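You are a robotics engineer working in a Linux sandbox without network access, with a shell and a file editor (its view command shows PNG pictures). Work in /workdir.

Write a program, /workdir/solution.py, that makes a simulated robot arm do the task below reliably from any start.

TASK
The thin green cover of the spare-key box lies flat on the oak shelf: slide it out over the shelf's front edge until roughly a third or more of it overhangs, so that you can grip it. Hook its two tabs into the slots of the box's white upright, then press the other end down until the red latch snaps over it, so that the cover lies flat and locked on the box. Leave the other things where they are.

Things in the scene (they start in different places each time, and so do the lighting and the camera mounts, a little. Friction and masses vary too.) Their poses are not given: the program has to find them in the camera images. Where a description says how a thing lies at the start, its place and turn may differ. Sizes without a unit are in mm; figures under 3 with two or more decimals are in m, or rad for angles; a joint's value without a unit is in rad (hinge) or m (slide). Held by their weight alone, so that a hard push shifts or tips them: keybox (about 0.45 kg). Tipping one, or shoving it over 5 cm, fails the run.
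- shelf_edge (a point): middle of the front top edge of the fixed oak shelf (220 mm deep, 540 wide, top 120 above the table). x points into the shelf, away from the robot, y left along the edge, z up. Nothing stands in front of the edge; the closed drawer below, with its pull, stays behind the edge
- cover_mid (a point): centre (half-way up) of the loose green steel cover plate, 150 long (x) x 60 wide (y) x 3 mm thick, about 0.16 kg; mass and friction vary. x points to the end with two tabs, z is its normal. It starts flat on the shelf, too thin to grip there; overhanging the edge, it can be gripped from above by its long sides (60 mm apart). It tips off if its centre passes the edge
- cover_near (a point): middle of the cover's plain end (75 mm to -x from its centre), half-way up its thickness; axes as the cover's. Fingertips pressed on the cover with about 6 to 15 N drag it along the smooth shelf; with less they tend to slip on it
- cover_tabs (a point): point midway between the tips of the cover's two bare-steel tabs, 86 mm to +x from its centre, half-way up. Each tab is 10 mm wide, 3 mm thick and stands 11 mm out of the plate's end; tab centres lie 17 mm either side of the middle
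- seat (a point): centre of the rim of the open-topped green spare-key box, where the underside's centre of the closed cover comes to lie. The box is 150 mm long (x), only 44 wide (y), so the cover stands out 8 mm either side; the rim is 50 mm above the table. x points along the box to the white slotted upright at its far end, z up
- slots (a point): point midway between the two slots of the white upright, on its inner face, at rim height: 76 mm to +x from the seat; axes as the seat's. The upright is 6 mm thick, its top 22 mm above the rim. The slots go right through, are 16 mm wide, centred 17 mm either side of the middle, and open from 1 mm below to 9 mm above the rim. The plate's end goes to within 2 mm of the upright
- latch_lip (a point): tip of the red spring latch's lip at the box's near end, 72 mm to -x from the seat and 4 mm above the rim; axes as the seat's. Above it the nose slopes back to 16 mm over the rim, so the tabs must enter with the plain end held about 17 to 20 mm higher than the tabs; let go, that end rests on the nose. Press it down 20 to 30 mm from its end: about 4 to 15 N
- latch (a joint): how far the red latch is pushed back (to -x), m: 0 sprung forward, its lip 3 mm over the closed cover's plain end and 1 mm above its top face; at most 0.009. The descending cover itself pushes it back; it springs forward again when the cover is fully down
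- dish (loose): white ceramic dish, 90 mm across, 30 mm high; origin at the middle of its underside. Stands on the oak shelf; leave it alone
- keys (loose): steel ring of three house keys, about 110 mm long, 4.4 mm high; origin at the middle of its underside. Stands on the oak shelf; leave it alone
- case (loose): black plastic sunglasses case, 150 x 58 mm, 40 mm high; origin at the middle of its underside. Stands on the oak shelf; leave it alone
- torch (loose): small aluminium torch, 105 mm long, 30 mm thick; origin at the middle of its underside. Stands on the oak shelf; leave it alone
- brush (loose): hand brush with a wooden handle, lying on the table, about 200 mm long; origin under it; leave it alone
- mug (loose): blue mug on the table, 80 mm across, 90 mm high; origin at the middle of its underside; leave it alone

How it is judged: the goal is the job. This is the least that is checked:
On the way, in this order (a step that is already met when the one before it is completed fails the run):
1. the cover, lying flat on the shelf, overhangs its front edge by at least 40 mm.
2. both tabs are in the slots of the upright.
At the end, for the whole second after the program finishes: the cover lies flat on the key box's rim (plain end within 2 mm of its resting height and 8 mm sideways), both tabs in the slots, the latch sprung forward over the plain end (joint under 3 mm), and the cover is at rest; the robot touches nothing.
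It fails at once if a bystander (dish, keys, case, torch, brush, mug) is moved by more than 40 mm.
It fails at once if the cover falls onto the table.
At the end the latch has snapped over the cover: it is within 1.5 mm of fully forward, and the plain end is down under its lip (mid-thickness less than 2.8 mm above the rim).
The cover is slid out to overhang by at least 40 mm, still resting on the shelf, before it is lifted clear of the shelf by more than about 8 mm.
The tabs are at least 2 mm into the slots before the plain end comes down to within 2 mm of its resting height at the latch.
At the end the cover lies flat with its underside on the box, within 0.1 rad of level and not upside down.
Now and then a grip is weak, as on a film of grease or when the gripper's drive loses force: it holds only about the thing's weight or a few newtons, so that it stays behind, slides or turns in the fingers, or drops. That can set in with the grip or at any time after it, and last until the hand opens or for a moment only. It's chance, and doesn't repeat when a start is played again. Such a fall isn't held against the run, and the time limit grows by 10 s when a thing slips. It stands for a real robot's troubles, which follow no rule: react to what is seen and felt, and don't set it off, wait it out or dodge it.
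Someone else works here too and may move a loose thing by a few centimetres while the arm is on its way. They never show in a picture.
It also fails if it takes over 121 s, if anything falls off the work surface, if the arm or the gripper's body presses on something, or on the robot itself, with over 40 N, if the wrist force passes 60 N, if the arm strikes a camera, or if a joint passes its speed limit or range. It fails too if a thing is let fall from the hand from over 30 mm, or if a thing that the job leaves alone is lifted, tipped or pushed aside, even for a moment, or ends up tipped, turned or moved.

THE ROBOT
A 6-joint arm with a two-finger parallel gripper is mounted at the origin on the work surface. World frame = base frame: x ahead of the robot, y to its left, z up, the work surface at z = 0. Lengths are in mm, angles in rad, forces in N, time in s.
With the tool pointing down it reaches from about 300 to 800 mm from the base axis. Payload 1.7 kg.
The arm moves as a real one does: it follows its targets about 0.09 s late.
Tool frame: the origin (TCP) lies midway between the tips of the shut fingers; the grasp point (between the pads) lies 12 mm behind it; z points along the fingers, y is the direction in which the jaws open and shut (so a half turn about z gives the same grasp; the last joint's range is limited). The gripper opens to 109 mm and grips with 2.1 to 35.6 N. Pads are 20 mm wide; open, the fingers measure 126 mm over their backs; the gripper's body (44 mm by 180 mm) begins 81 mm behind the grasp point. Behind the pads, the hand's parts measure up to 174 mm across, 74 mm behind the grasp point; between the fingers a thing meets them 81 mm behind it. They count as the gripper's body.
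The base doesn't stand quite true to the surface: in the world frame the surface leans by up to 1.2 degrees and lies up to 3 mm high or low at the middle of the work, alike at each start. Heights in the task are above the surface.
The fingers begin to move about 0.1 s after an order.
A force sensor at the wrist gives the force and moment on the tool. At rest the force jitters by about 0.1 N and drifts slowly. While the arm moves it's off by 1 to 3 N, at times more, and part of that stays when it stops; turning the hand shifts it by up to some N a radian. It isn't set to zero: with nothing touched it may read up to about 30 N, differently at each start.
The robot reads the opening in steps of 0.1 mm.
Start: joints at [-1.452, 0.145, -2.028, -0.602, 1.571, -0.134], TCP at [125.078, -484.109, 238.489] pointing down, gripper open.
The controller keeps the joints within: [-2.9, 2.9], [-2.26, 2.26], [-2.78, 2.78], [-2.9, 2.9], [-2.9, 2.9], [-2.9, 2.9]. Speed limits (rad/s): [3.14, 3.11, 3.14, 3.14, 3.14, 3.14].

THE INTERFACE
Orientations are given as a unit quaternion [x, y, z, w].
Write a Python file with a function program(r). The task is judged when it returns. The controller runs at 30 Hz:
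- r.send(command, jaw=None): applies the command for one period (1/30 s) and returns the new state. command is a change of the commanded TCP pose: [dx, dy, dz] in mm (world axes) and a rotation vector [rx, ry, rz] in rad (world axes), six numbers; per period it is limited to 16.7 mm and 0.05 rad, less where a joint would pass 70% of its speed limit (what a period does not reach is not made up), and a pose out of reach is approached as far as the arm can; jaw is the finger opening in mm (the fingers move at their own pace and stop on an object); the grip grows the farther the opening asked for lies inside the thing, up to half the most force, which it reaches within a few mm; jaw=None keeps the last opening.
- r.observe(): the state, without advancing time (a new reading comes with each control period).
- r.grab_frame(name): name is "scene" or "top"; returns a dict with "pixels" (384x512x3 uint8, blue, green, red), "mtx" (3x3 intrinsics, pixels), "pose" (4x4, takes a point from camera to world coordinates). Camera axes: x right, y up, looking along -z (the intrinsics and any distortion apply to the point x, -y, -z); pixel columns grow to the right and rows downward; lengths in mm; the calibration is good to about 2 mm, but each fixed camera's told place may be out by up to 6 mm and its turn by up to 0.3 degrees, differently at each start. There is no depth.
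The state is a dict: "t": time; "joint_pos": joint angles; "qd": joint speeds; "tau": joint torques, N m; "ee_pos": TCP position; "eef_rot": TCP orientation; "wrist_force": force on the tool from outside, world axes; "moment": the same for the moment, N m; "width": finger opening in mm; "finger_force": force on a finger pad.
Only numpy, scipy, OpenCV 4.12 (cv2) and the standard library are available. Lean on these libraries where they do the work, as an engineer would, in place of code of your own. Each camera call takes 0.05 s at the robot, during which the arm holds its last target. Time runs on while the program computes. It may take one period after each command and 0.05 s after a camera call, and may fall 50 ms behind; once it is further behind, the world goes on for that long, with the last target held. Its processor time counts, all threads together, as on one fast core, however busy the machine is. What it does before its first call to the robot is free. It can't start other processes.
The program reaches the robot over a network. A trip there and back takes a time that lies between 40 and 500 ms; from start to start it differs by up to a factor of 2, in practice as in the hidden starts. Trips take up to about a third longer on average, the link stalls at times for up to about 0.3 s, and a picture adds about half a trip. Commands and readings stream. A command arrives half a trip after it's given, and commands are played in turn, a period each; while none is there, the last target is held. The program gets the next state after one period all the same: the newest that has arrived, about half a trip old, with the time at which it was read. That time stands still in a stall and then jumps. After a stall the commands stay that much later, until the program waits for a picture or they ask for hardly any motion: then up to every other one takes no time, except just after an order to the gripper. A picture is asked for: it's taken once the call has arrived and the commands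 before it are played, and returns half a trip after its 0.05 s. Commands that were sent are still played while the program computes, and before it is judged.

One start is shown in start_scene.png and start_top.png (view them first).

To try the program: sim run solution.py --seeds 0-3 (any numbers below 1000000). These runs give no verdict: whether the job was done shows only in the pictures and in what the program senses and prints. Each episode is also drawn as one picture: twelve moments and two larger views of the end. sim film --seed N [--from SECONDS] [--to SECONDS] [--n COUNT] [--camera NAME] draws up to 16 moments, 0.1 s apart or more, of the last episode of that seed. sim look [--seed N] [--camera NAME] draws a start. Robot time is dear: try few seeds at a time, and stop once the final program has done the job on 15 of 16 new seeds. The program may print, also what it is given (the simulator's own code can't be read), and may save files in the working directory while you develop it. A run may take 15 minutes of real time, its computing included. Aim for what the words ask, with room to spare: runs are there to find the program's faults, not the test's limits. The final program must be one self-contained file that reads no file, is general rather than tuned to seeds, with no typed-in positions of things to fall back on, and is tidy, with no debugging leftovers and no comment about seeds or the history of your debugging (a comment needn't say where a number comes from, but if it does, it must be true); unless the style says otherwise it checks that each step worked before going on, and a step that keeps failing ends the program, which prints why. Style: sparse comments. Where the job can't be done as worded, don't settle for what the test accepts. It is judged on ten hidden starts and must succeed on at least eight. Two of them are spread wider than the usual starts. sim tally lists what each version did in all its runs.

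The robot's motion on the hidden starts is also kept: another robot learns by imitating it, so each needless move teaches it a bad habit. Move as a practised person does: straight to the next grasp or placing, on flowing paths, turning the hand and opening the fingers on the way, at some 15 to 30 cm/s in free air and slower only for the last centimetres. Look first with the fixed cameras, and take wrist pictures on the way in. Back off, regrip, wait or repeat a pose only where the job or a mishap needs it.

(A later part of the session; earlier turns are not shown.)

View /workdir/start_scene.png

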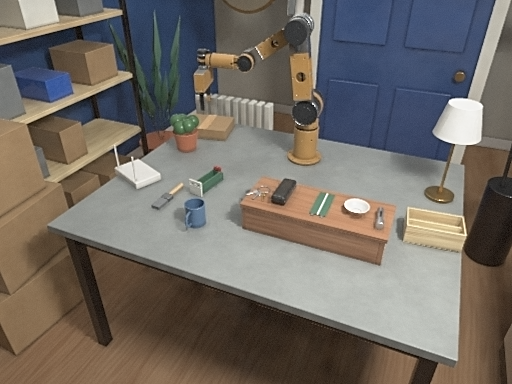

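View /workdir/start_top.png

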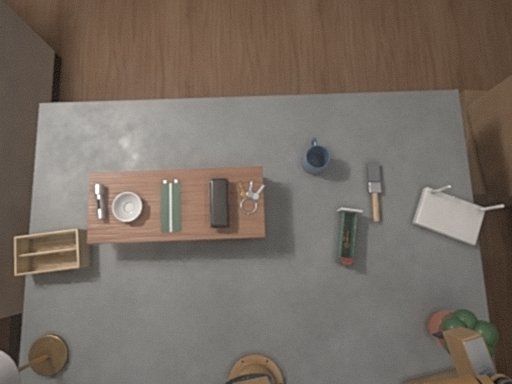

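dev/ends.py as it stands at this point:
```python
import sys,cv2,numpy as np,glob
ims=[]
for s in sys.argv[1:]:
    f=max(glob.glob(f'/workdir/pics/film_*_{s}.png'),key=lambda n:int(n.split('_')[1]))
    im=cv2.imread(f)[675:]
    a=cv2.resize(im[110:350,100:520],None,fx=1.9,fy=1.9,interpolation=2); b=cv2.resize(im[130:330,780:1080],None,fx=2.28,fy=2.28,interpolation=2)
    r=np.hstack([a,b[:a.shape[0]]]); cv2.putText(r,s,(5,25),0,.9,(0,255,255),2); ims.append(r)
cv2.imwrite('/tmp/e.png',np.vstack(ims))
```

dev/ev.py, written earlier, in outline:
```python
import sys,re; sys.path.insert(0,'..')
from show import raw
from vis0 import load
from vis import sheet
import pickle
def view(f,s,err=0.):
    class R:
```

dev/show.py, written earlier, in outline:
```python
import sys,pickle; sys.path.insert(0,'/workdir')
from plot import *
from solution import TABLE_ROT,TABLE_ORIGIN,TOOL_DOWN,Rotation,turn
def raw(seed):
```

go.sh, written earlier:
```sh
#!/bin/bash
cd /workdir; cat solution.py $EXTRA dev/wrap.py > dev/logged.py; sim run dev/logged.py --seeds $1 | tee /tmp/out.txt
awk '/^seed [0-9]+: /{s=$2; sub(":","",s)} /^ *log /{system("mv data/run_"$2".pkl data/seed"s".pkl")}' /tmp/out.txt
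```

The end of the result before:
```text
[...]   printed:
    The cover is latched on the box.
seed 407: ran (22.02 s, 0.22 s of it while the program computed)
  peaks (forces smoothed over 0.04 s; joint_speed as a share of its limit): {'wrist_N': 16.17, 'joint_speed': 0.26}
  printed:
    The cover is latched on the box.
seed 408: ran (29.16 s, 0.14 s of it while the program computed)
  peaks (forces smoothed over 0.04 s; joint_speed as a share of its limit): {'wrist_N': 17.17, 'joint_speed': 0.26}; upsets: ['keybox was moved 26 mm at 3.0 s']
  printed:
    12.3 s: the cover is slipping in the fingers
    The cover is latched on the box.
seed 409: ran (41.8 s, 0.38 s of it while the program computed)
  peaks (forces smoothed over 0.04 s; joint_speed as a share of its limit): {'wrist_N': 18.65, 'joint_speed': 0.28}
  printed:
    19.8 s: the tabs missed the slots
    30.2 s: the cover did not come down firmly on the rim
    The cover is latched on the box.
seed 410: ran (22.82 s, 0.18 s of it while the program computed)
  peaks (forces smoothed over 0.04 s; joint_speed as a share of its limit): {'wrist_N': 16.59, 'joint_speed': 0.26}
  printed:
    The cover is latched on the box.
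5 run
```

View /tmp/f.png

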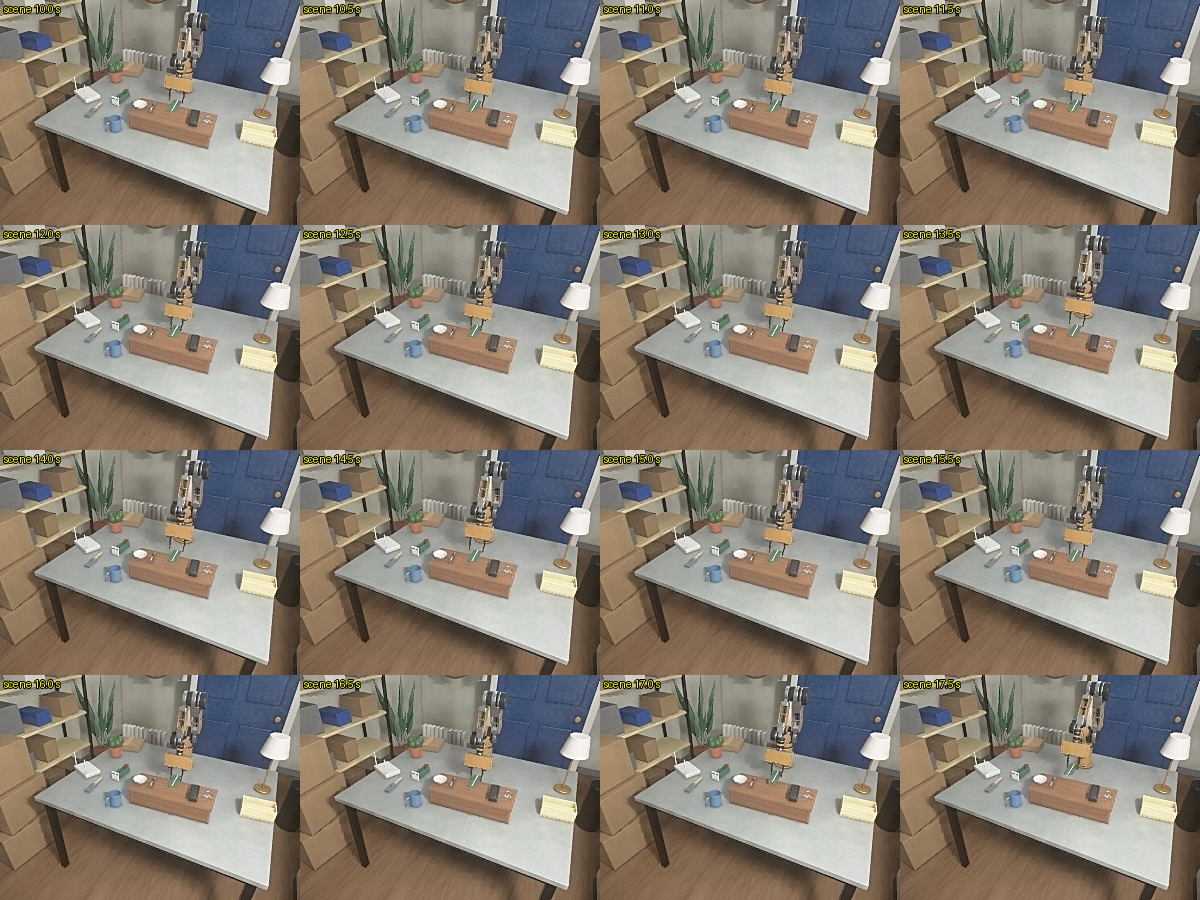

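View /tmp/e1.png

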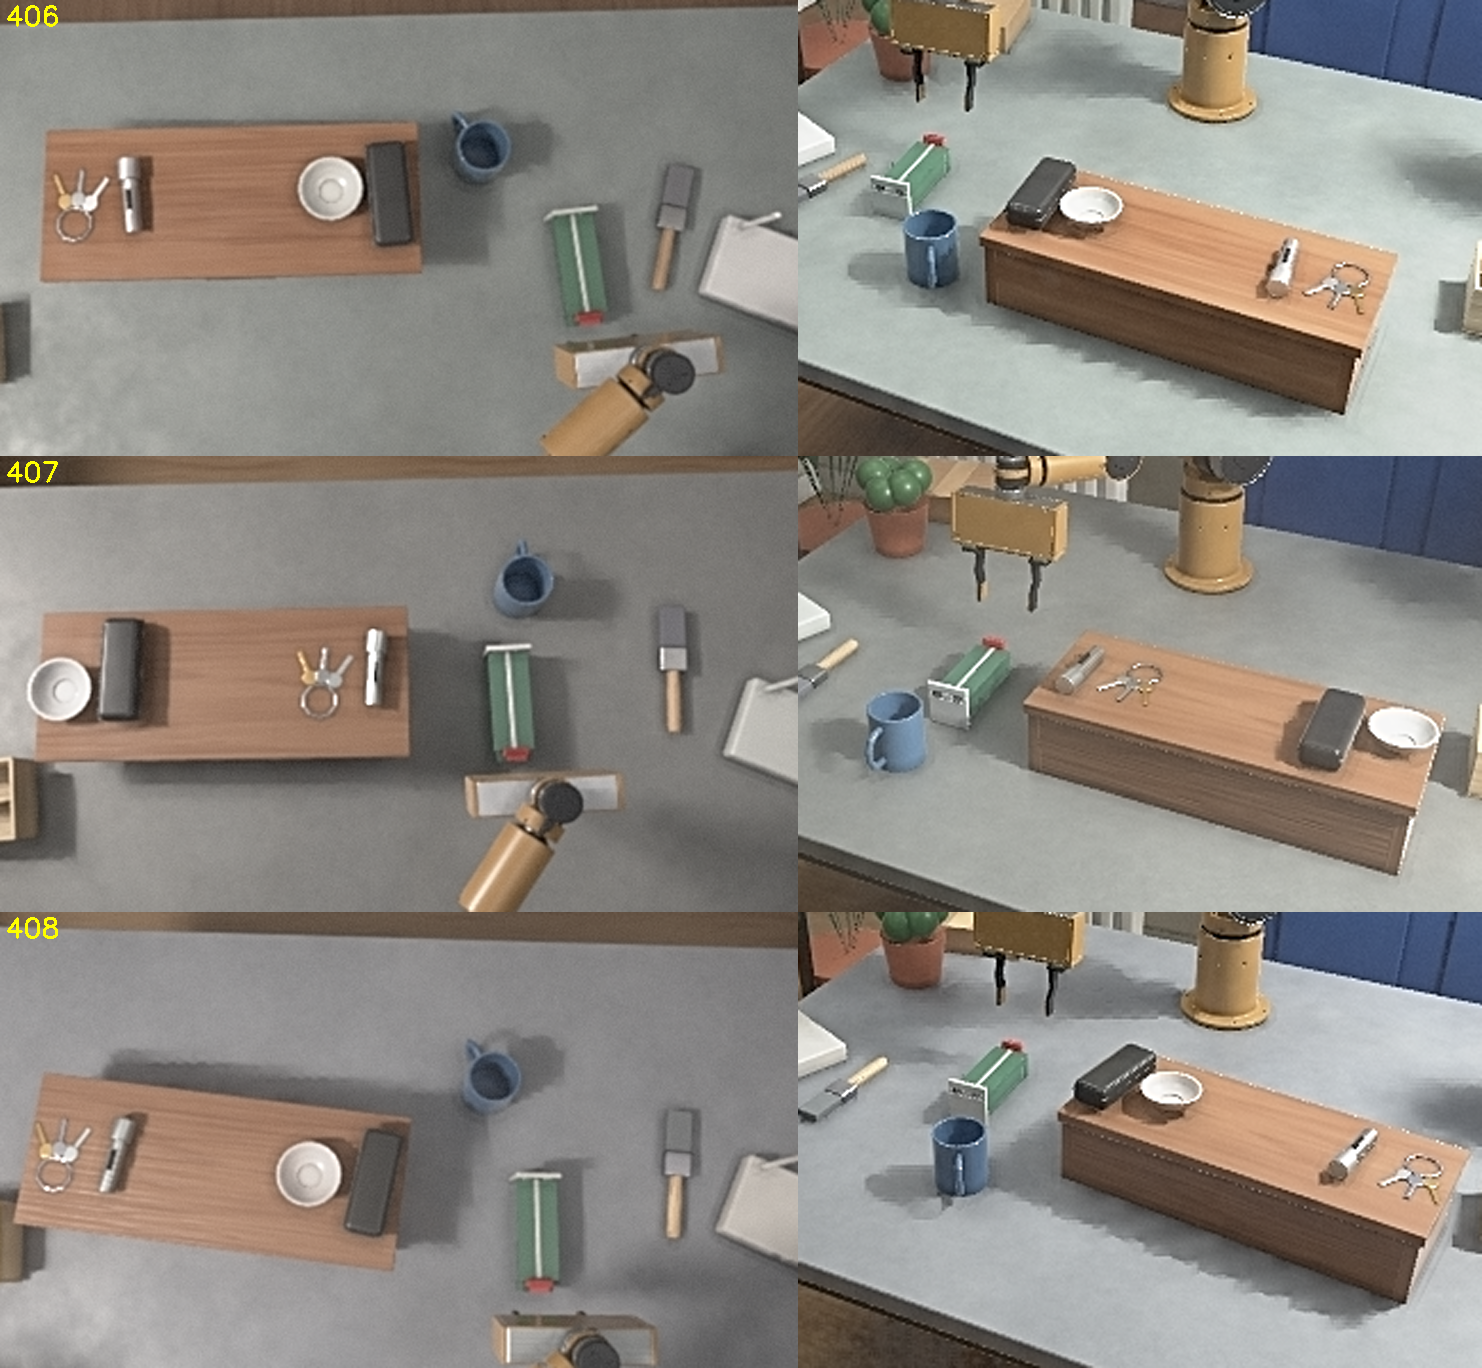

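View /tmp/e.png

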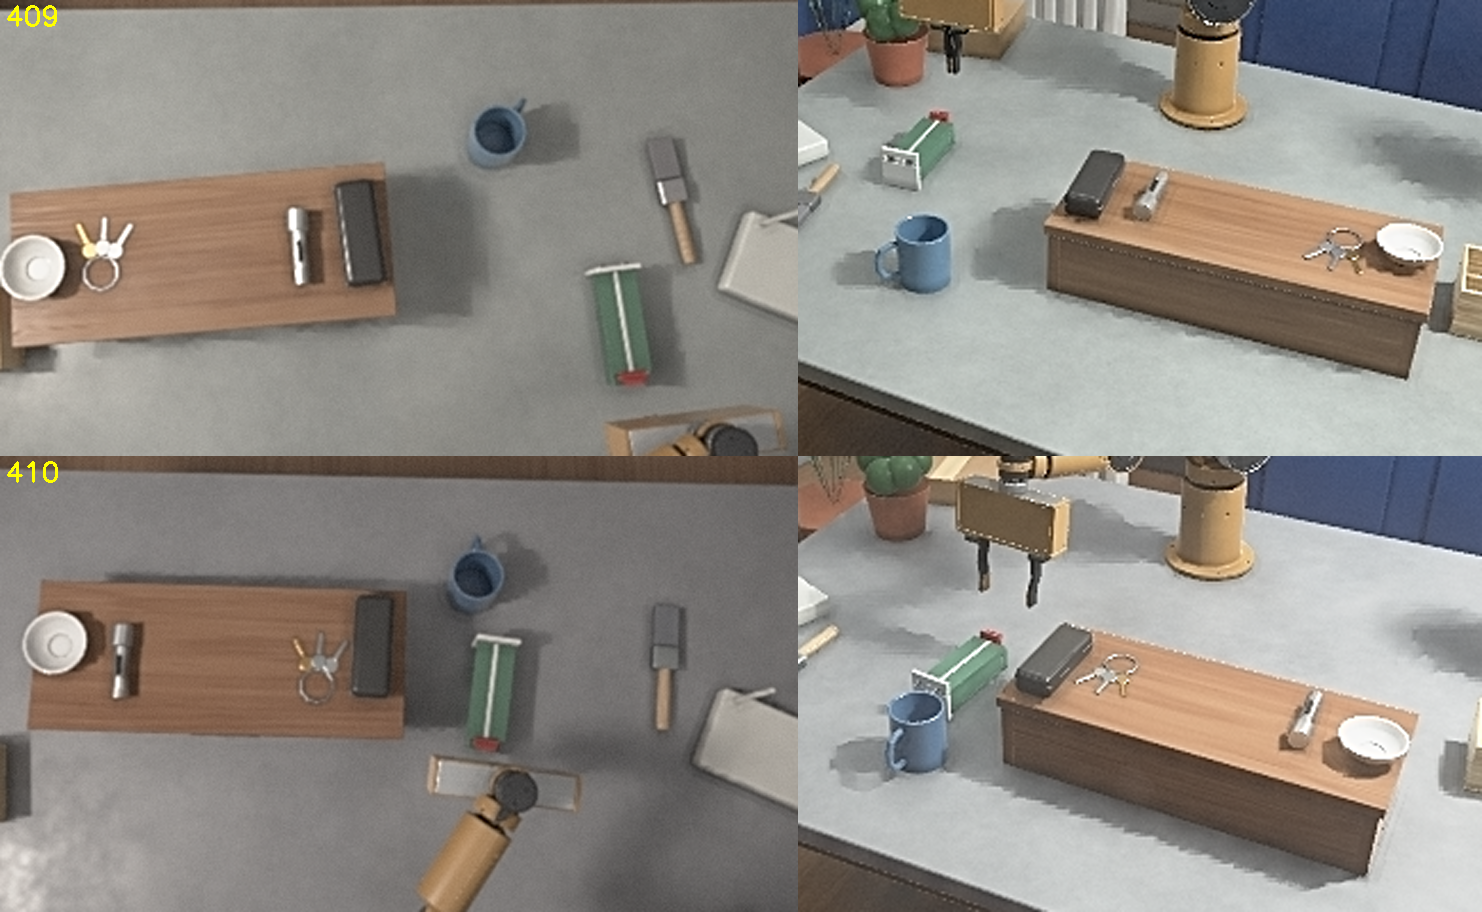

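```bash
cd /workdir && sim film --seed 409 --from 14 --to 22 --n 16 --camera top; cp $(ls -t pics/part_*_409.png | head -1) /tmp/f.png; dev/go.sh 405,408,409 | grep -v "survey\|calib\|drag\|drawn"
```

```text
picture: /workdir/pics/part_7_409.png
seed 405: ran (22.05 s, 0.28 s of it while the program computed)
  peaks (forces smoothed over 0.04 s; joint_speed as a share of its limit): {'wrist_N': 17.5, 'joint_speed': 0.3}
  printed:
    log 69763974
    shelf look 5.2 0.89 [ 0.296 -0.033 -0.003] -16.562422640223332
    shelf look 8.8 0.82 [ 1.929 -0.176  0.004] 62.070684617036925
    grip 10.8 -32.08145620423475 59.598 17.78615713119507 [-0.192 -0.161 -0.123 -0.     0.   ]
    sight 15.3 0.53 0.99 [-1.276  1.383  0.015] [ 0.039  0.25  -0.005] 0.26317898560360575
    end 20.5 0.915736947581172 [ 4.013  0.331 -0.008] [-0.043 -1.255 -0.008]
    The cover is latched on the box.
seed 408: ran (23.62 s, 0.27 s of it while the program computed)
  peaks (forces smoothed over 0.04 s; joint_speed as a share of its limit): {'wrist_N': 17.07, 'joint_speed': 0.26}; upsets: ['keybox was moved 26 mm at 3.0 s']
  printed:
    log 69049342
    shelf look 5.8 0.98 [-3.012  0.035 -0.   ] -28.18188797030207
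    shelf look 9.3 0.86 [ 1.864  0.458 -0.016] 62.13634169690022
    grip 11.4 -32.497129456391896 59.598 17.93246626853943 [-0.582  0.504 -0.404  0.001  0.001]
    sight 16.0 0.56 1.0 [ 3.768 -2.747 -0.003] [25.781 -4.482  0.018] -0.19010472085703967
    end 22.0 0.9268859397930403 [ 2.61   0.239 -0.003] [ 2.967 -1.056  0.009]
    The cover is latched on the box.
seed 409: ran (23.52 s, 0.3 s of it while the program computed)
  peaks (forces smoothed over 0.04 s; joint_speed as a share of its limit): {'wrist_N': 18.23, 'joint_speed': 0.28}
  printed:
    log 67066408
    shelf look 5.7 0.95 [ 1.027  0.071 -0.001] -26.064781742899953
    shelf look 9.5 0.81 [-0.398 -0.046  0.004] 64.39838001425555
    grip 11.6 -29.746655455293812 59.598 17.786528170108795 [-0.547  0.473 -0.261  0.001  0.   ]
    sight 16.7 0.5 0.96 [0.34  0.985 0.003] [-0.041 -0.261 -0.002] -0.0972686475136797
    end 22.0 0.9117193335356812 [ 2.878  0.346 -0.003] [ 1.154 -1.091 -0.003]
    The cover is latched on the box.
3 run
```

```bash
cd /workdir && sim run solution.py --seeds 411-415 | grep -v drawn && python3 dev/ends.py 411 412 413 && cp /tmp/e.png /tmp/e1.png && python3 dev/ends.py 414 415
```

View /tmp/f.png

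View /tmp/e1.png

View /tmp/e.png

```text
seed 411: ran (21.81 s, 0.23 s of it while the program computed)
  peaks (forces smoothed over 0.04 s; joint_speed as a share of its limit): {'wrist_N': 16.46, 'joint_speed': 0.29}; upsets: ['keybox was moved 29 mm at 14.1 s']
  printed:
    The cover is latched on the box.
seed 412: ran (23.19 s, 0.22 s of it while the program computed)
  peaks (forces smoothed over 0.04 s; joint_speed as a share of its limit): {'wrist_N': 45.06, 'joint_speed': 0.3}
  printed:
    The cover is latched on the box.
seed 413: ran (22.88 s, 0.28 s of it while the program computed)
  peaks (forces smoothed over 0.04 s; joint_speed as a share of its limit): {'wrist_N': 15.85, 'joint_speed': 0.27}; upsets: ['keybox was moved 29 mm at 13.1 s']
  printed:
    The cover is latched on the box.
seed 414: ran (28.17 s, 0.28 s of it while the program computed)
  peaks (forces smoothed over 0.04 s; joint_speed as a share of its limit): {'wrist_N': 16.81, 'joint_speed': 0.31}
  printed:
    12.7 s: the cover is slipping in the fingers
    The cover is latched on the box.
seed 415: ran (21.29 s, 0.29 s of it while the program computed)
  peaks (forces smoothed over 0.04 s; joint_speed as a share of its limit): {'wrist_N': 15.47, 'joint_speed': 0.28}
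  printed:
    The cover is latched on the box.
5 run
```

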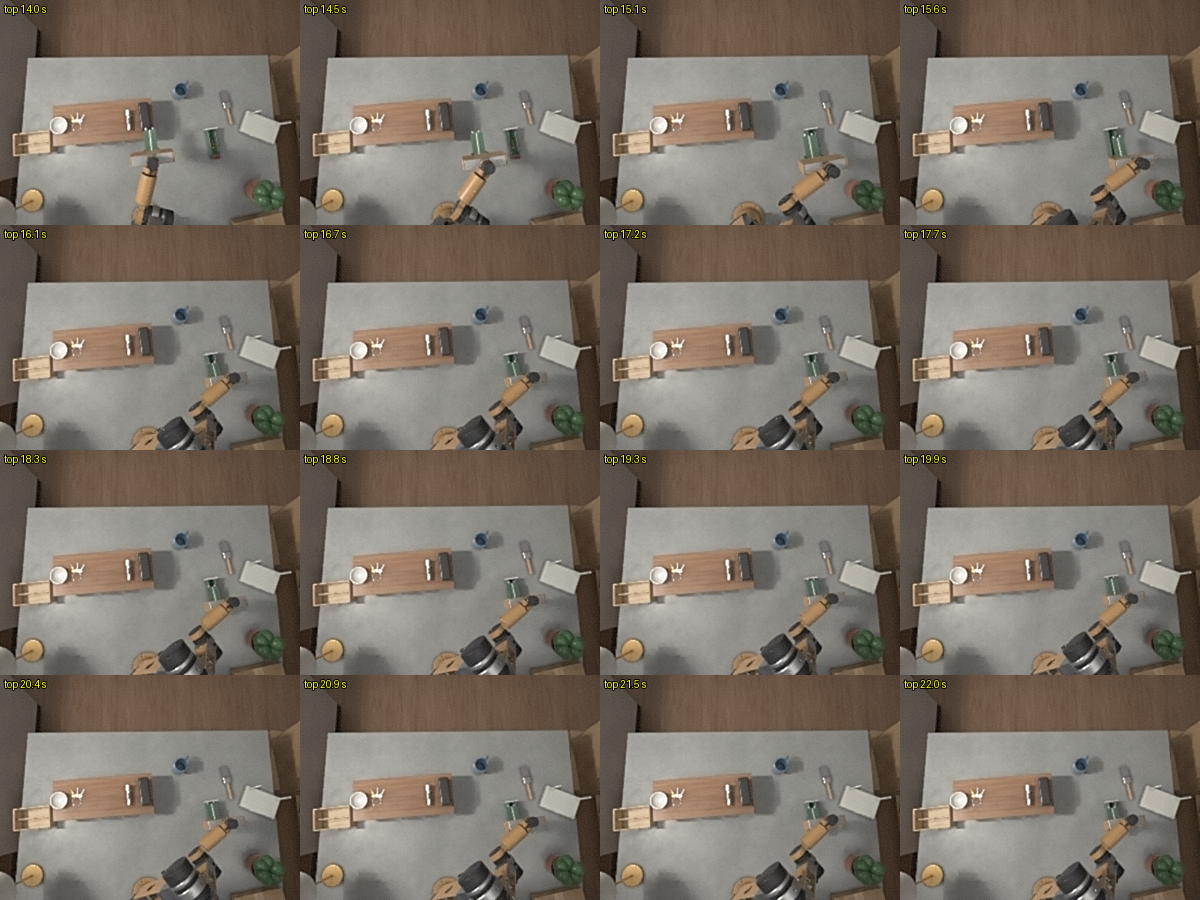

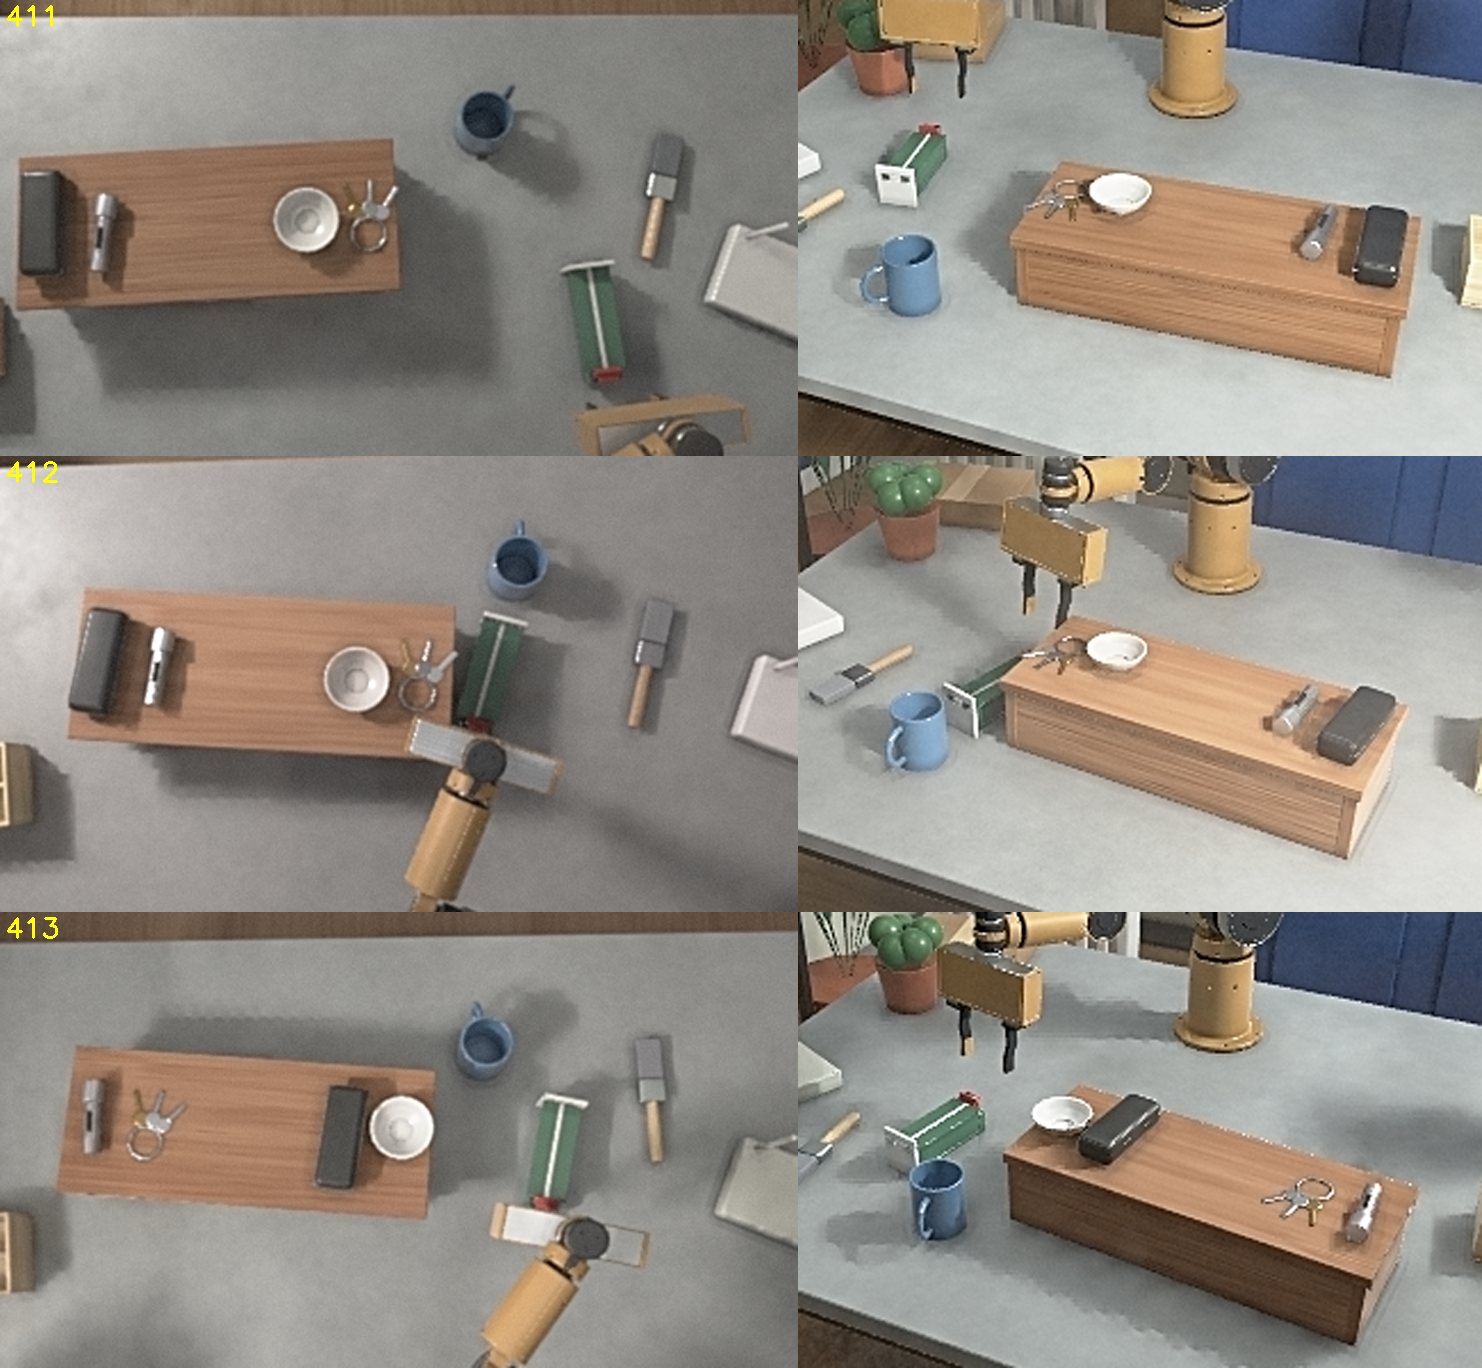

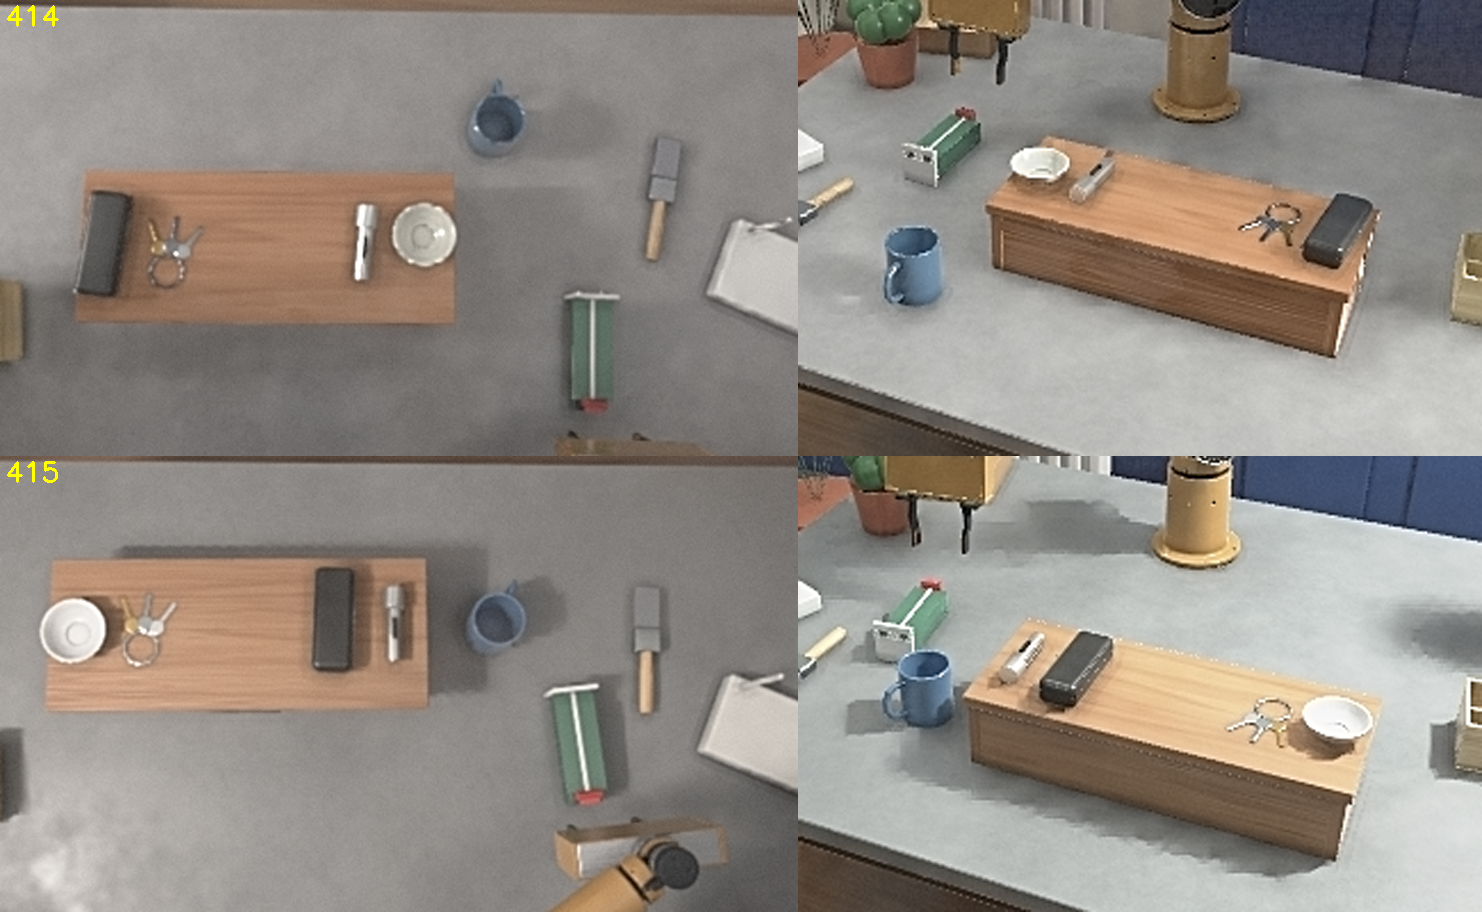

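```bash
cd /workdir && cp solution.py dev/v16.py; dev/go.sh 412; cd dev; python3 show.py 412 12 24
```

View /tmp/p.png

View /tmp/a.png

```text
seed 412: ran (23.07 s, 0.23 s of it while the program computed)
  peaks (forces smoothed over 0.04 s; joint_speed as a share of its limit): {'wrist_N': 44.73, 'joint_speed': 0.3}
  printed:
    log 69114215
    survey [567.141 153.492  -0.023] [ 573.478 -170.004   -0.279] [463.587 167.77   -0.077] [ 0.882 -4.74   0.881]
    calib [-7.219  1.974  0.   ]
    shelf look 5.9 0.85 [-0.231 -0.269  0.006] -29.128923507674003
    drag 14.720230832355313 0.06059437537248813 -5.756465660386373
    shelf look 9.8 0.73 [ 0.778 -2.548 -0.004] 63.22175306797703
    grip 11.9 -30.955711006489405 59.598 17.788906395435333 [-0.216 -0.16  -0.347  0.     0.001]
    sight 15.9 0.46 0.68 [0.507 2.914 0.04 ] [-0.073  0.271 -0.006] -0.3190605101940154
    end 21.5 0.9294720888137817 [13.157  0.644 -0.015] [ 2.627  2.06  -0.014]
    The cover is latched on the box.
seed 412 drawn, picture: /workdir/pics/film_90_412.png
1 run
```

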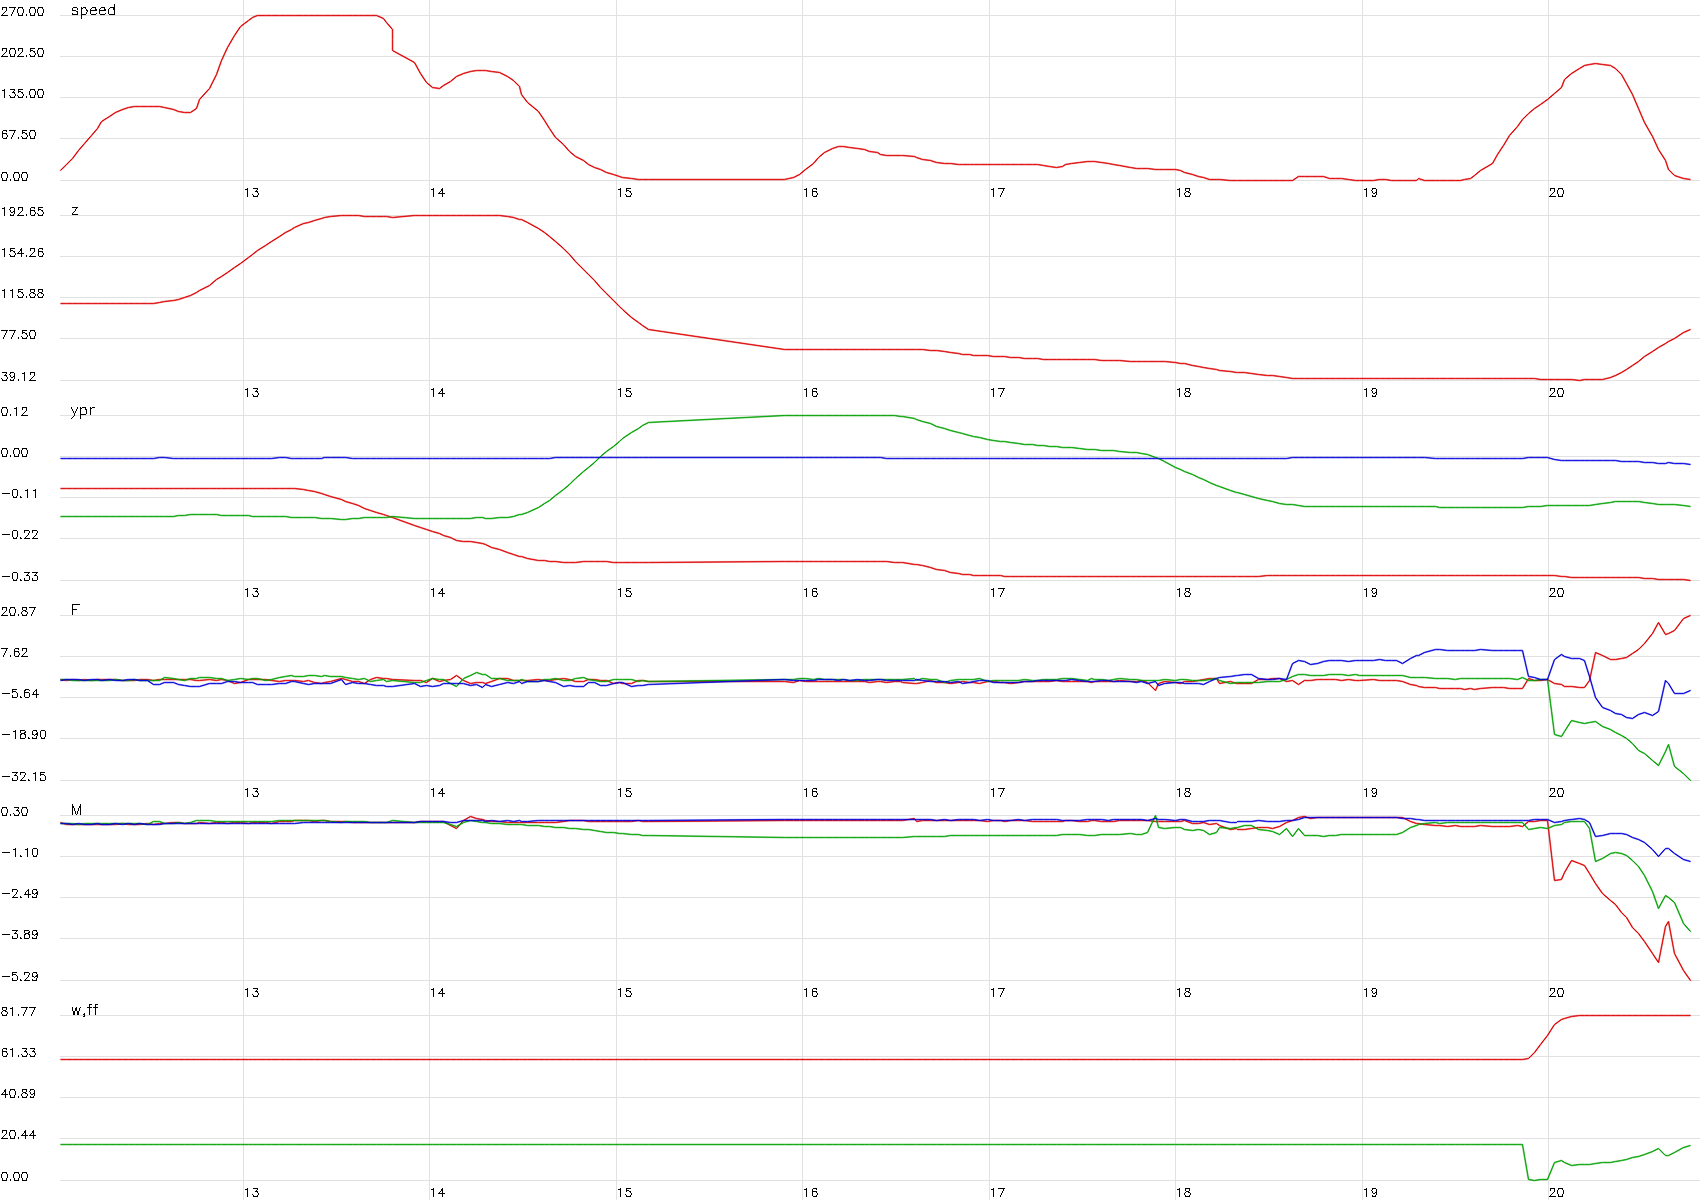

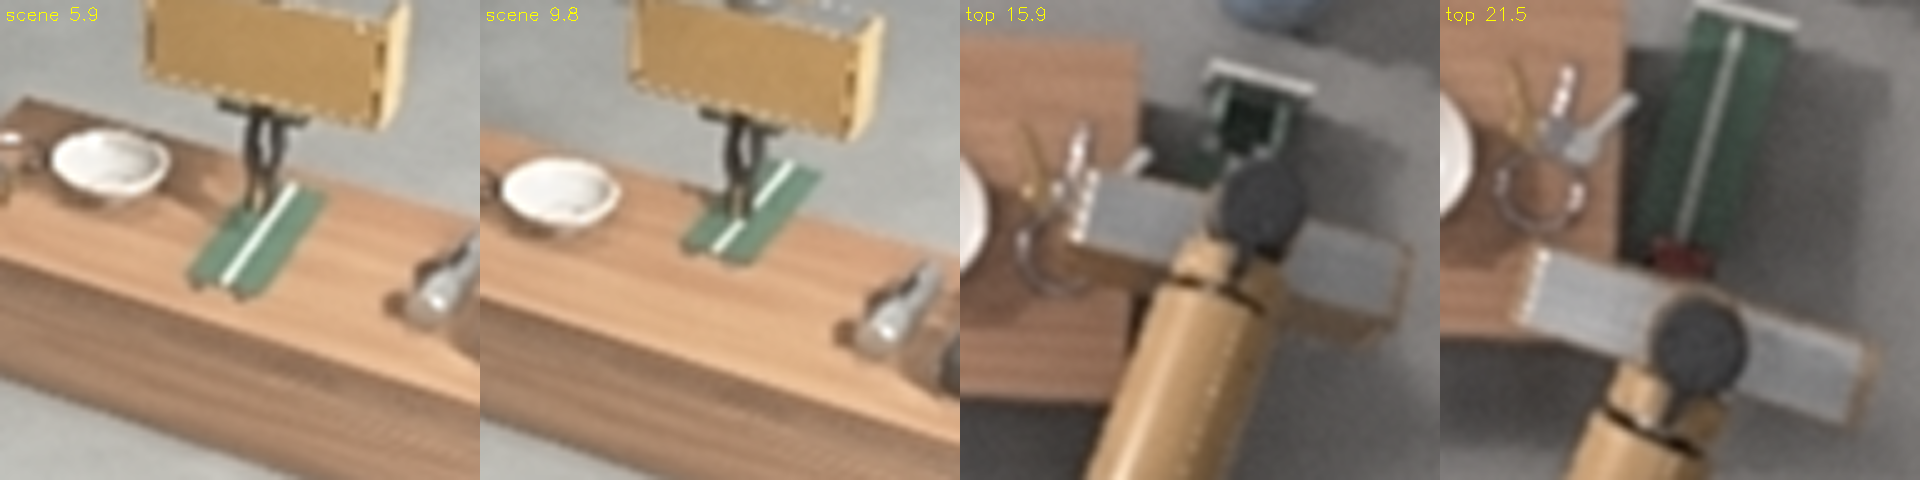

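```bash
cd /workdir/dev && cat > gap.py <<'E'
from ev import *
from show import raw
s0=pickle.load(open('../data/cap0.pkl','rb'))['s']
D=load(); T=np.mean([d['top']['pose'] for d in D],0); T[:3,:3]=Rotation.from_matrix(T[:3,:3]).as_matrix()
P=pickle.load(open('../data/poses.pkl','rb'));R=[]
items=[(sd,dict(D[0]['top'],pose=T,pixels=cv2.imread(f'../data/look_top_{sd}.png')),p) for sd,p in enumerate(P)]
items.append((412,raw(412)['f'][0][1],(np.array([567.1,153.5,-.023]),np.array([573.5,-170,-.279]),np.array([463.6,167.8,-.077]))))
for sd,f,(c,b,e) in items:
    a,v=view(f,s0)
    ys=np.arange(-330,-210.); g=np.stack(np.meshgrid(ys,[6,10,14,205,210.],[0.]),-1)[:,:,0][...,[1,0,2]]
    px=v.project(place(g,e,120)).astype('f4'); oak=cv2.remap(v.image[...,2]-v.image[...,0],px,None,1).mean(0); yend=ys[np.gradient(oak).argmax()]
    g=relative(compose(b,[-33,0,0]),e);l=relative(compose(b,[-81,0,0]),e)
    R.append([sd,g[0],yend-g[1],l[0],yend-l[1],g[2],b[0],b[1],yend])
R=np.array(R);print(R[np.argsort(R[:,2])[:16]]);print(np.percentile(R[:-1],[0,5,50,95,100],axis=0))
E
python3 gap.py
```

```text
[[ 120.    -12.99   43.4   -60.16   34.49   -0.19  539.55 -211.95 -275.  ]
 [ 412.    103.23   55.72   56.21   46.09   -0.2   573.5  -170.   -266.  ]
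 [ 122.    -47.75   59.42  -94.56   48.82   -0.22  466.65 -232.18 -289.  ]
 [ 138.    -19.14   62.25  -64.7    47.13   -0.32  539.59 -209.32 -265.  ]
 [  22.    -67.2    62.44 -115.15   64.58    0.04  479.59 -244.52 -259.  ]
 [  89.    -24.13   69.7   -71.98   73.59    0.08  481.82 -171.41 -280.  ]
 [ 137.     28.46   81.46  -18.81   73.1    -0.18  605.75 -294.72 -280.  ]
 [  13.     -5.     83.38  -51.47   71.35   -0.25  534.13 -197.29 -301.  ]
 [  77.     52.67   83.95    5.74   73.85   -0.21  572.94 -257.08 -283.  ]
 [  88.    -36.99   85.68  -83.8    75.06   -0.22  526.66 -226.07 -261.  ]
 [  15.     10.43   90.24  -37.49   87.55   -0.06  496.01 -232.02 -300.  ]
 [  32.     27.43   91.6   -20.54   93.21    0.03  497.73 -132.21 -274.  ]
 [  48.    -10.88   94.81  -58.55   89.13   -0.12  490.27 -251.25 -246.  ]
 [  35.   -105.86   95.67 -153.86   95.67    0.    474.44 -275.91 -280.  ]
 [ 113.     76.45   95.89   29.83   84.49   -0.24  508.78 -246.83 -282.  ]
 [  84.    -22.92  103.16  -69.44   91.33   -0.25  559.01 -195.21 -280.  ]]
[[   0.   -205.39   43.4  -253.31   34.49   -0.39  360.18 -424.43 -308.  ]
 [   6.95 -125.58   83.92 -173.57   73.84   -0.27  396.63 -396.19 -296.05]
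 [  69.5    -2.94  207.68  -50.78  204.14   -0.1   483.78 -302.2  -270.  ]
 [ 132.05   89.32  319.74   42.25  327.41    0.14  575.65 -197.18 -244.95]
 [ 139.    204.34  370.65  156.36  360.29    0.22  621.18 -120.33 -232.  ]]
```

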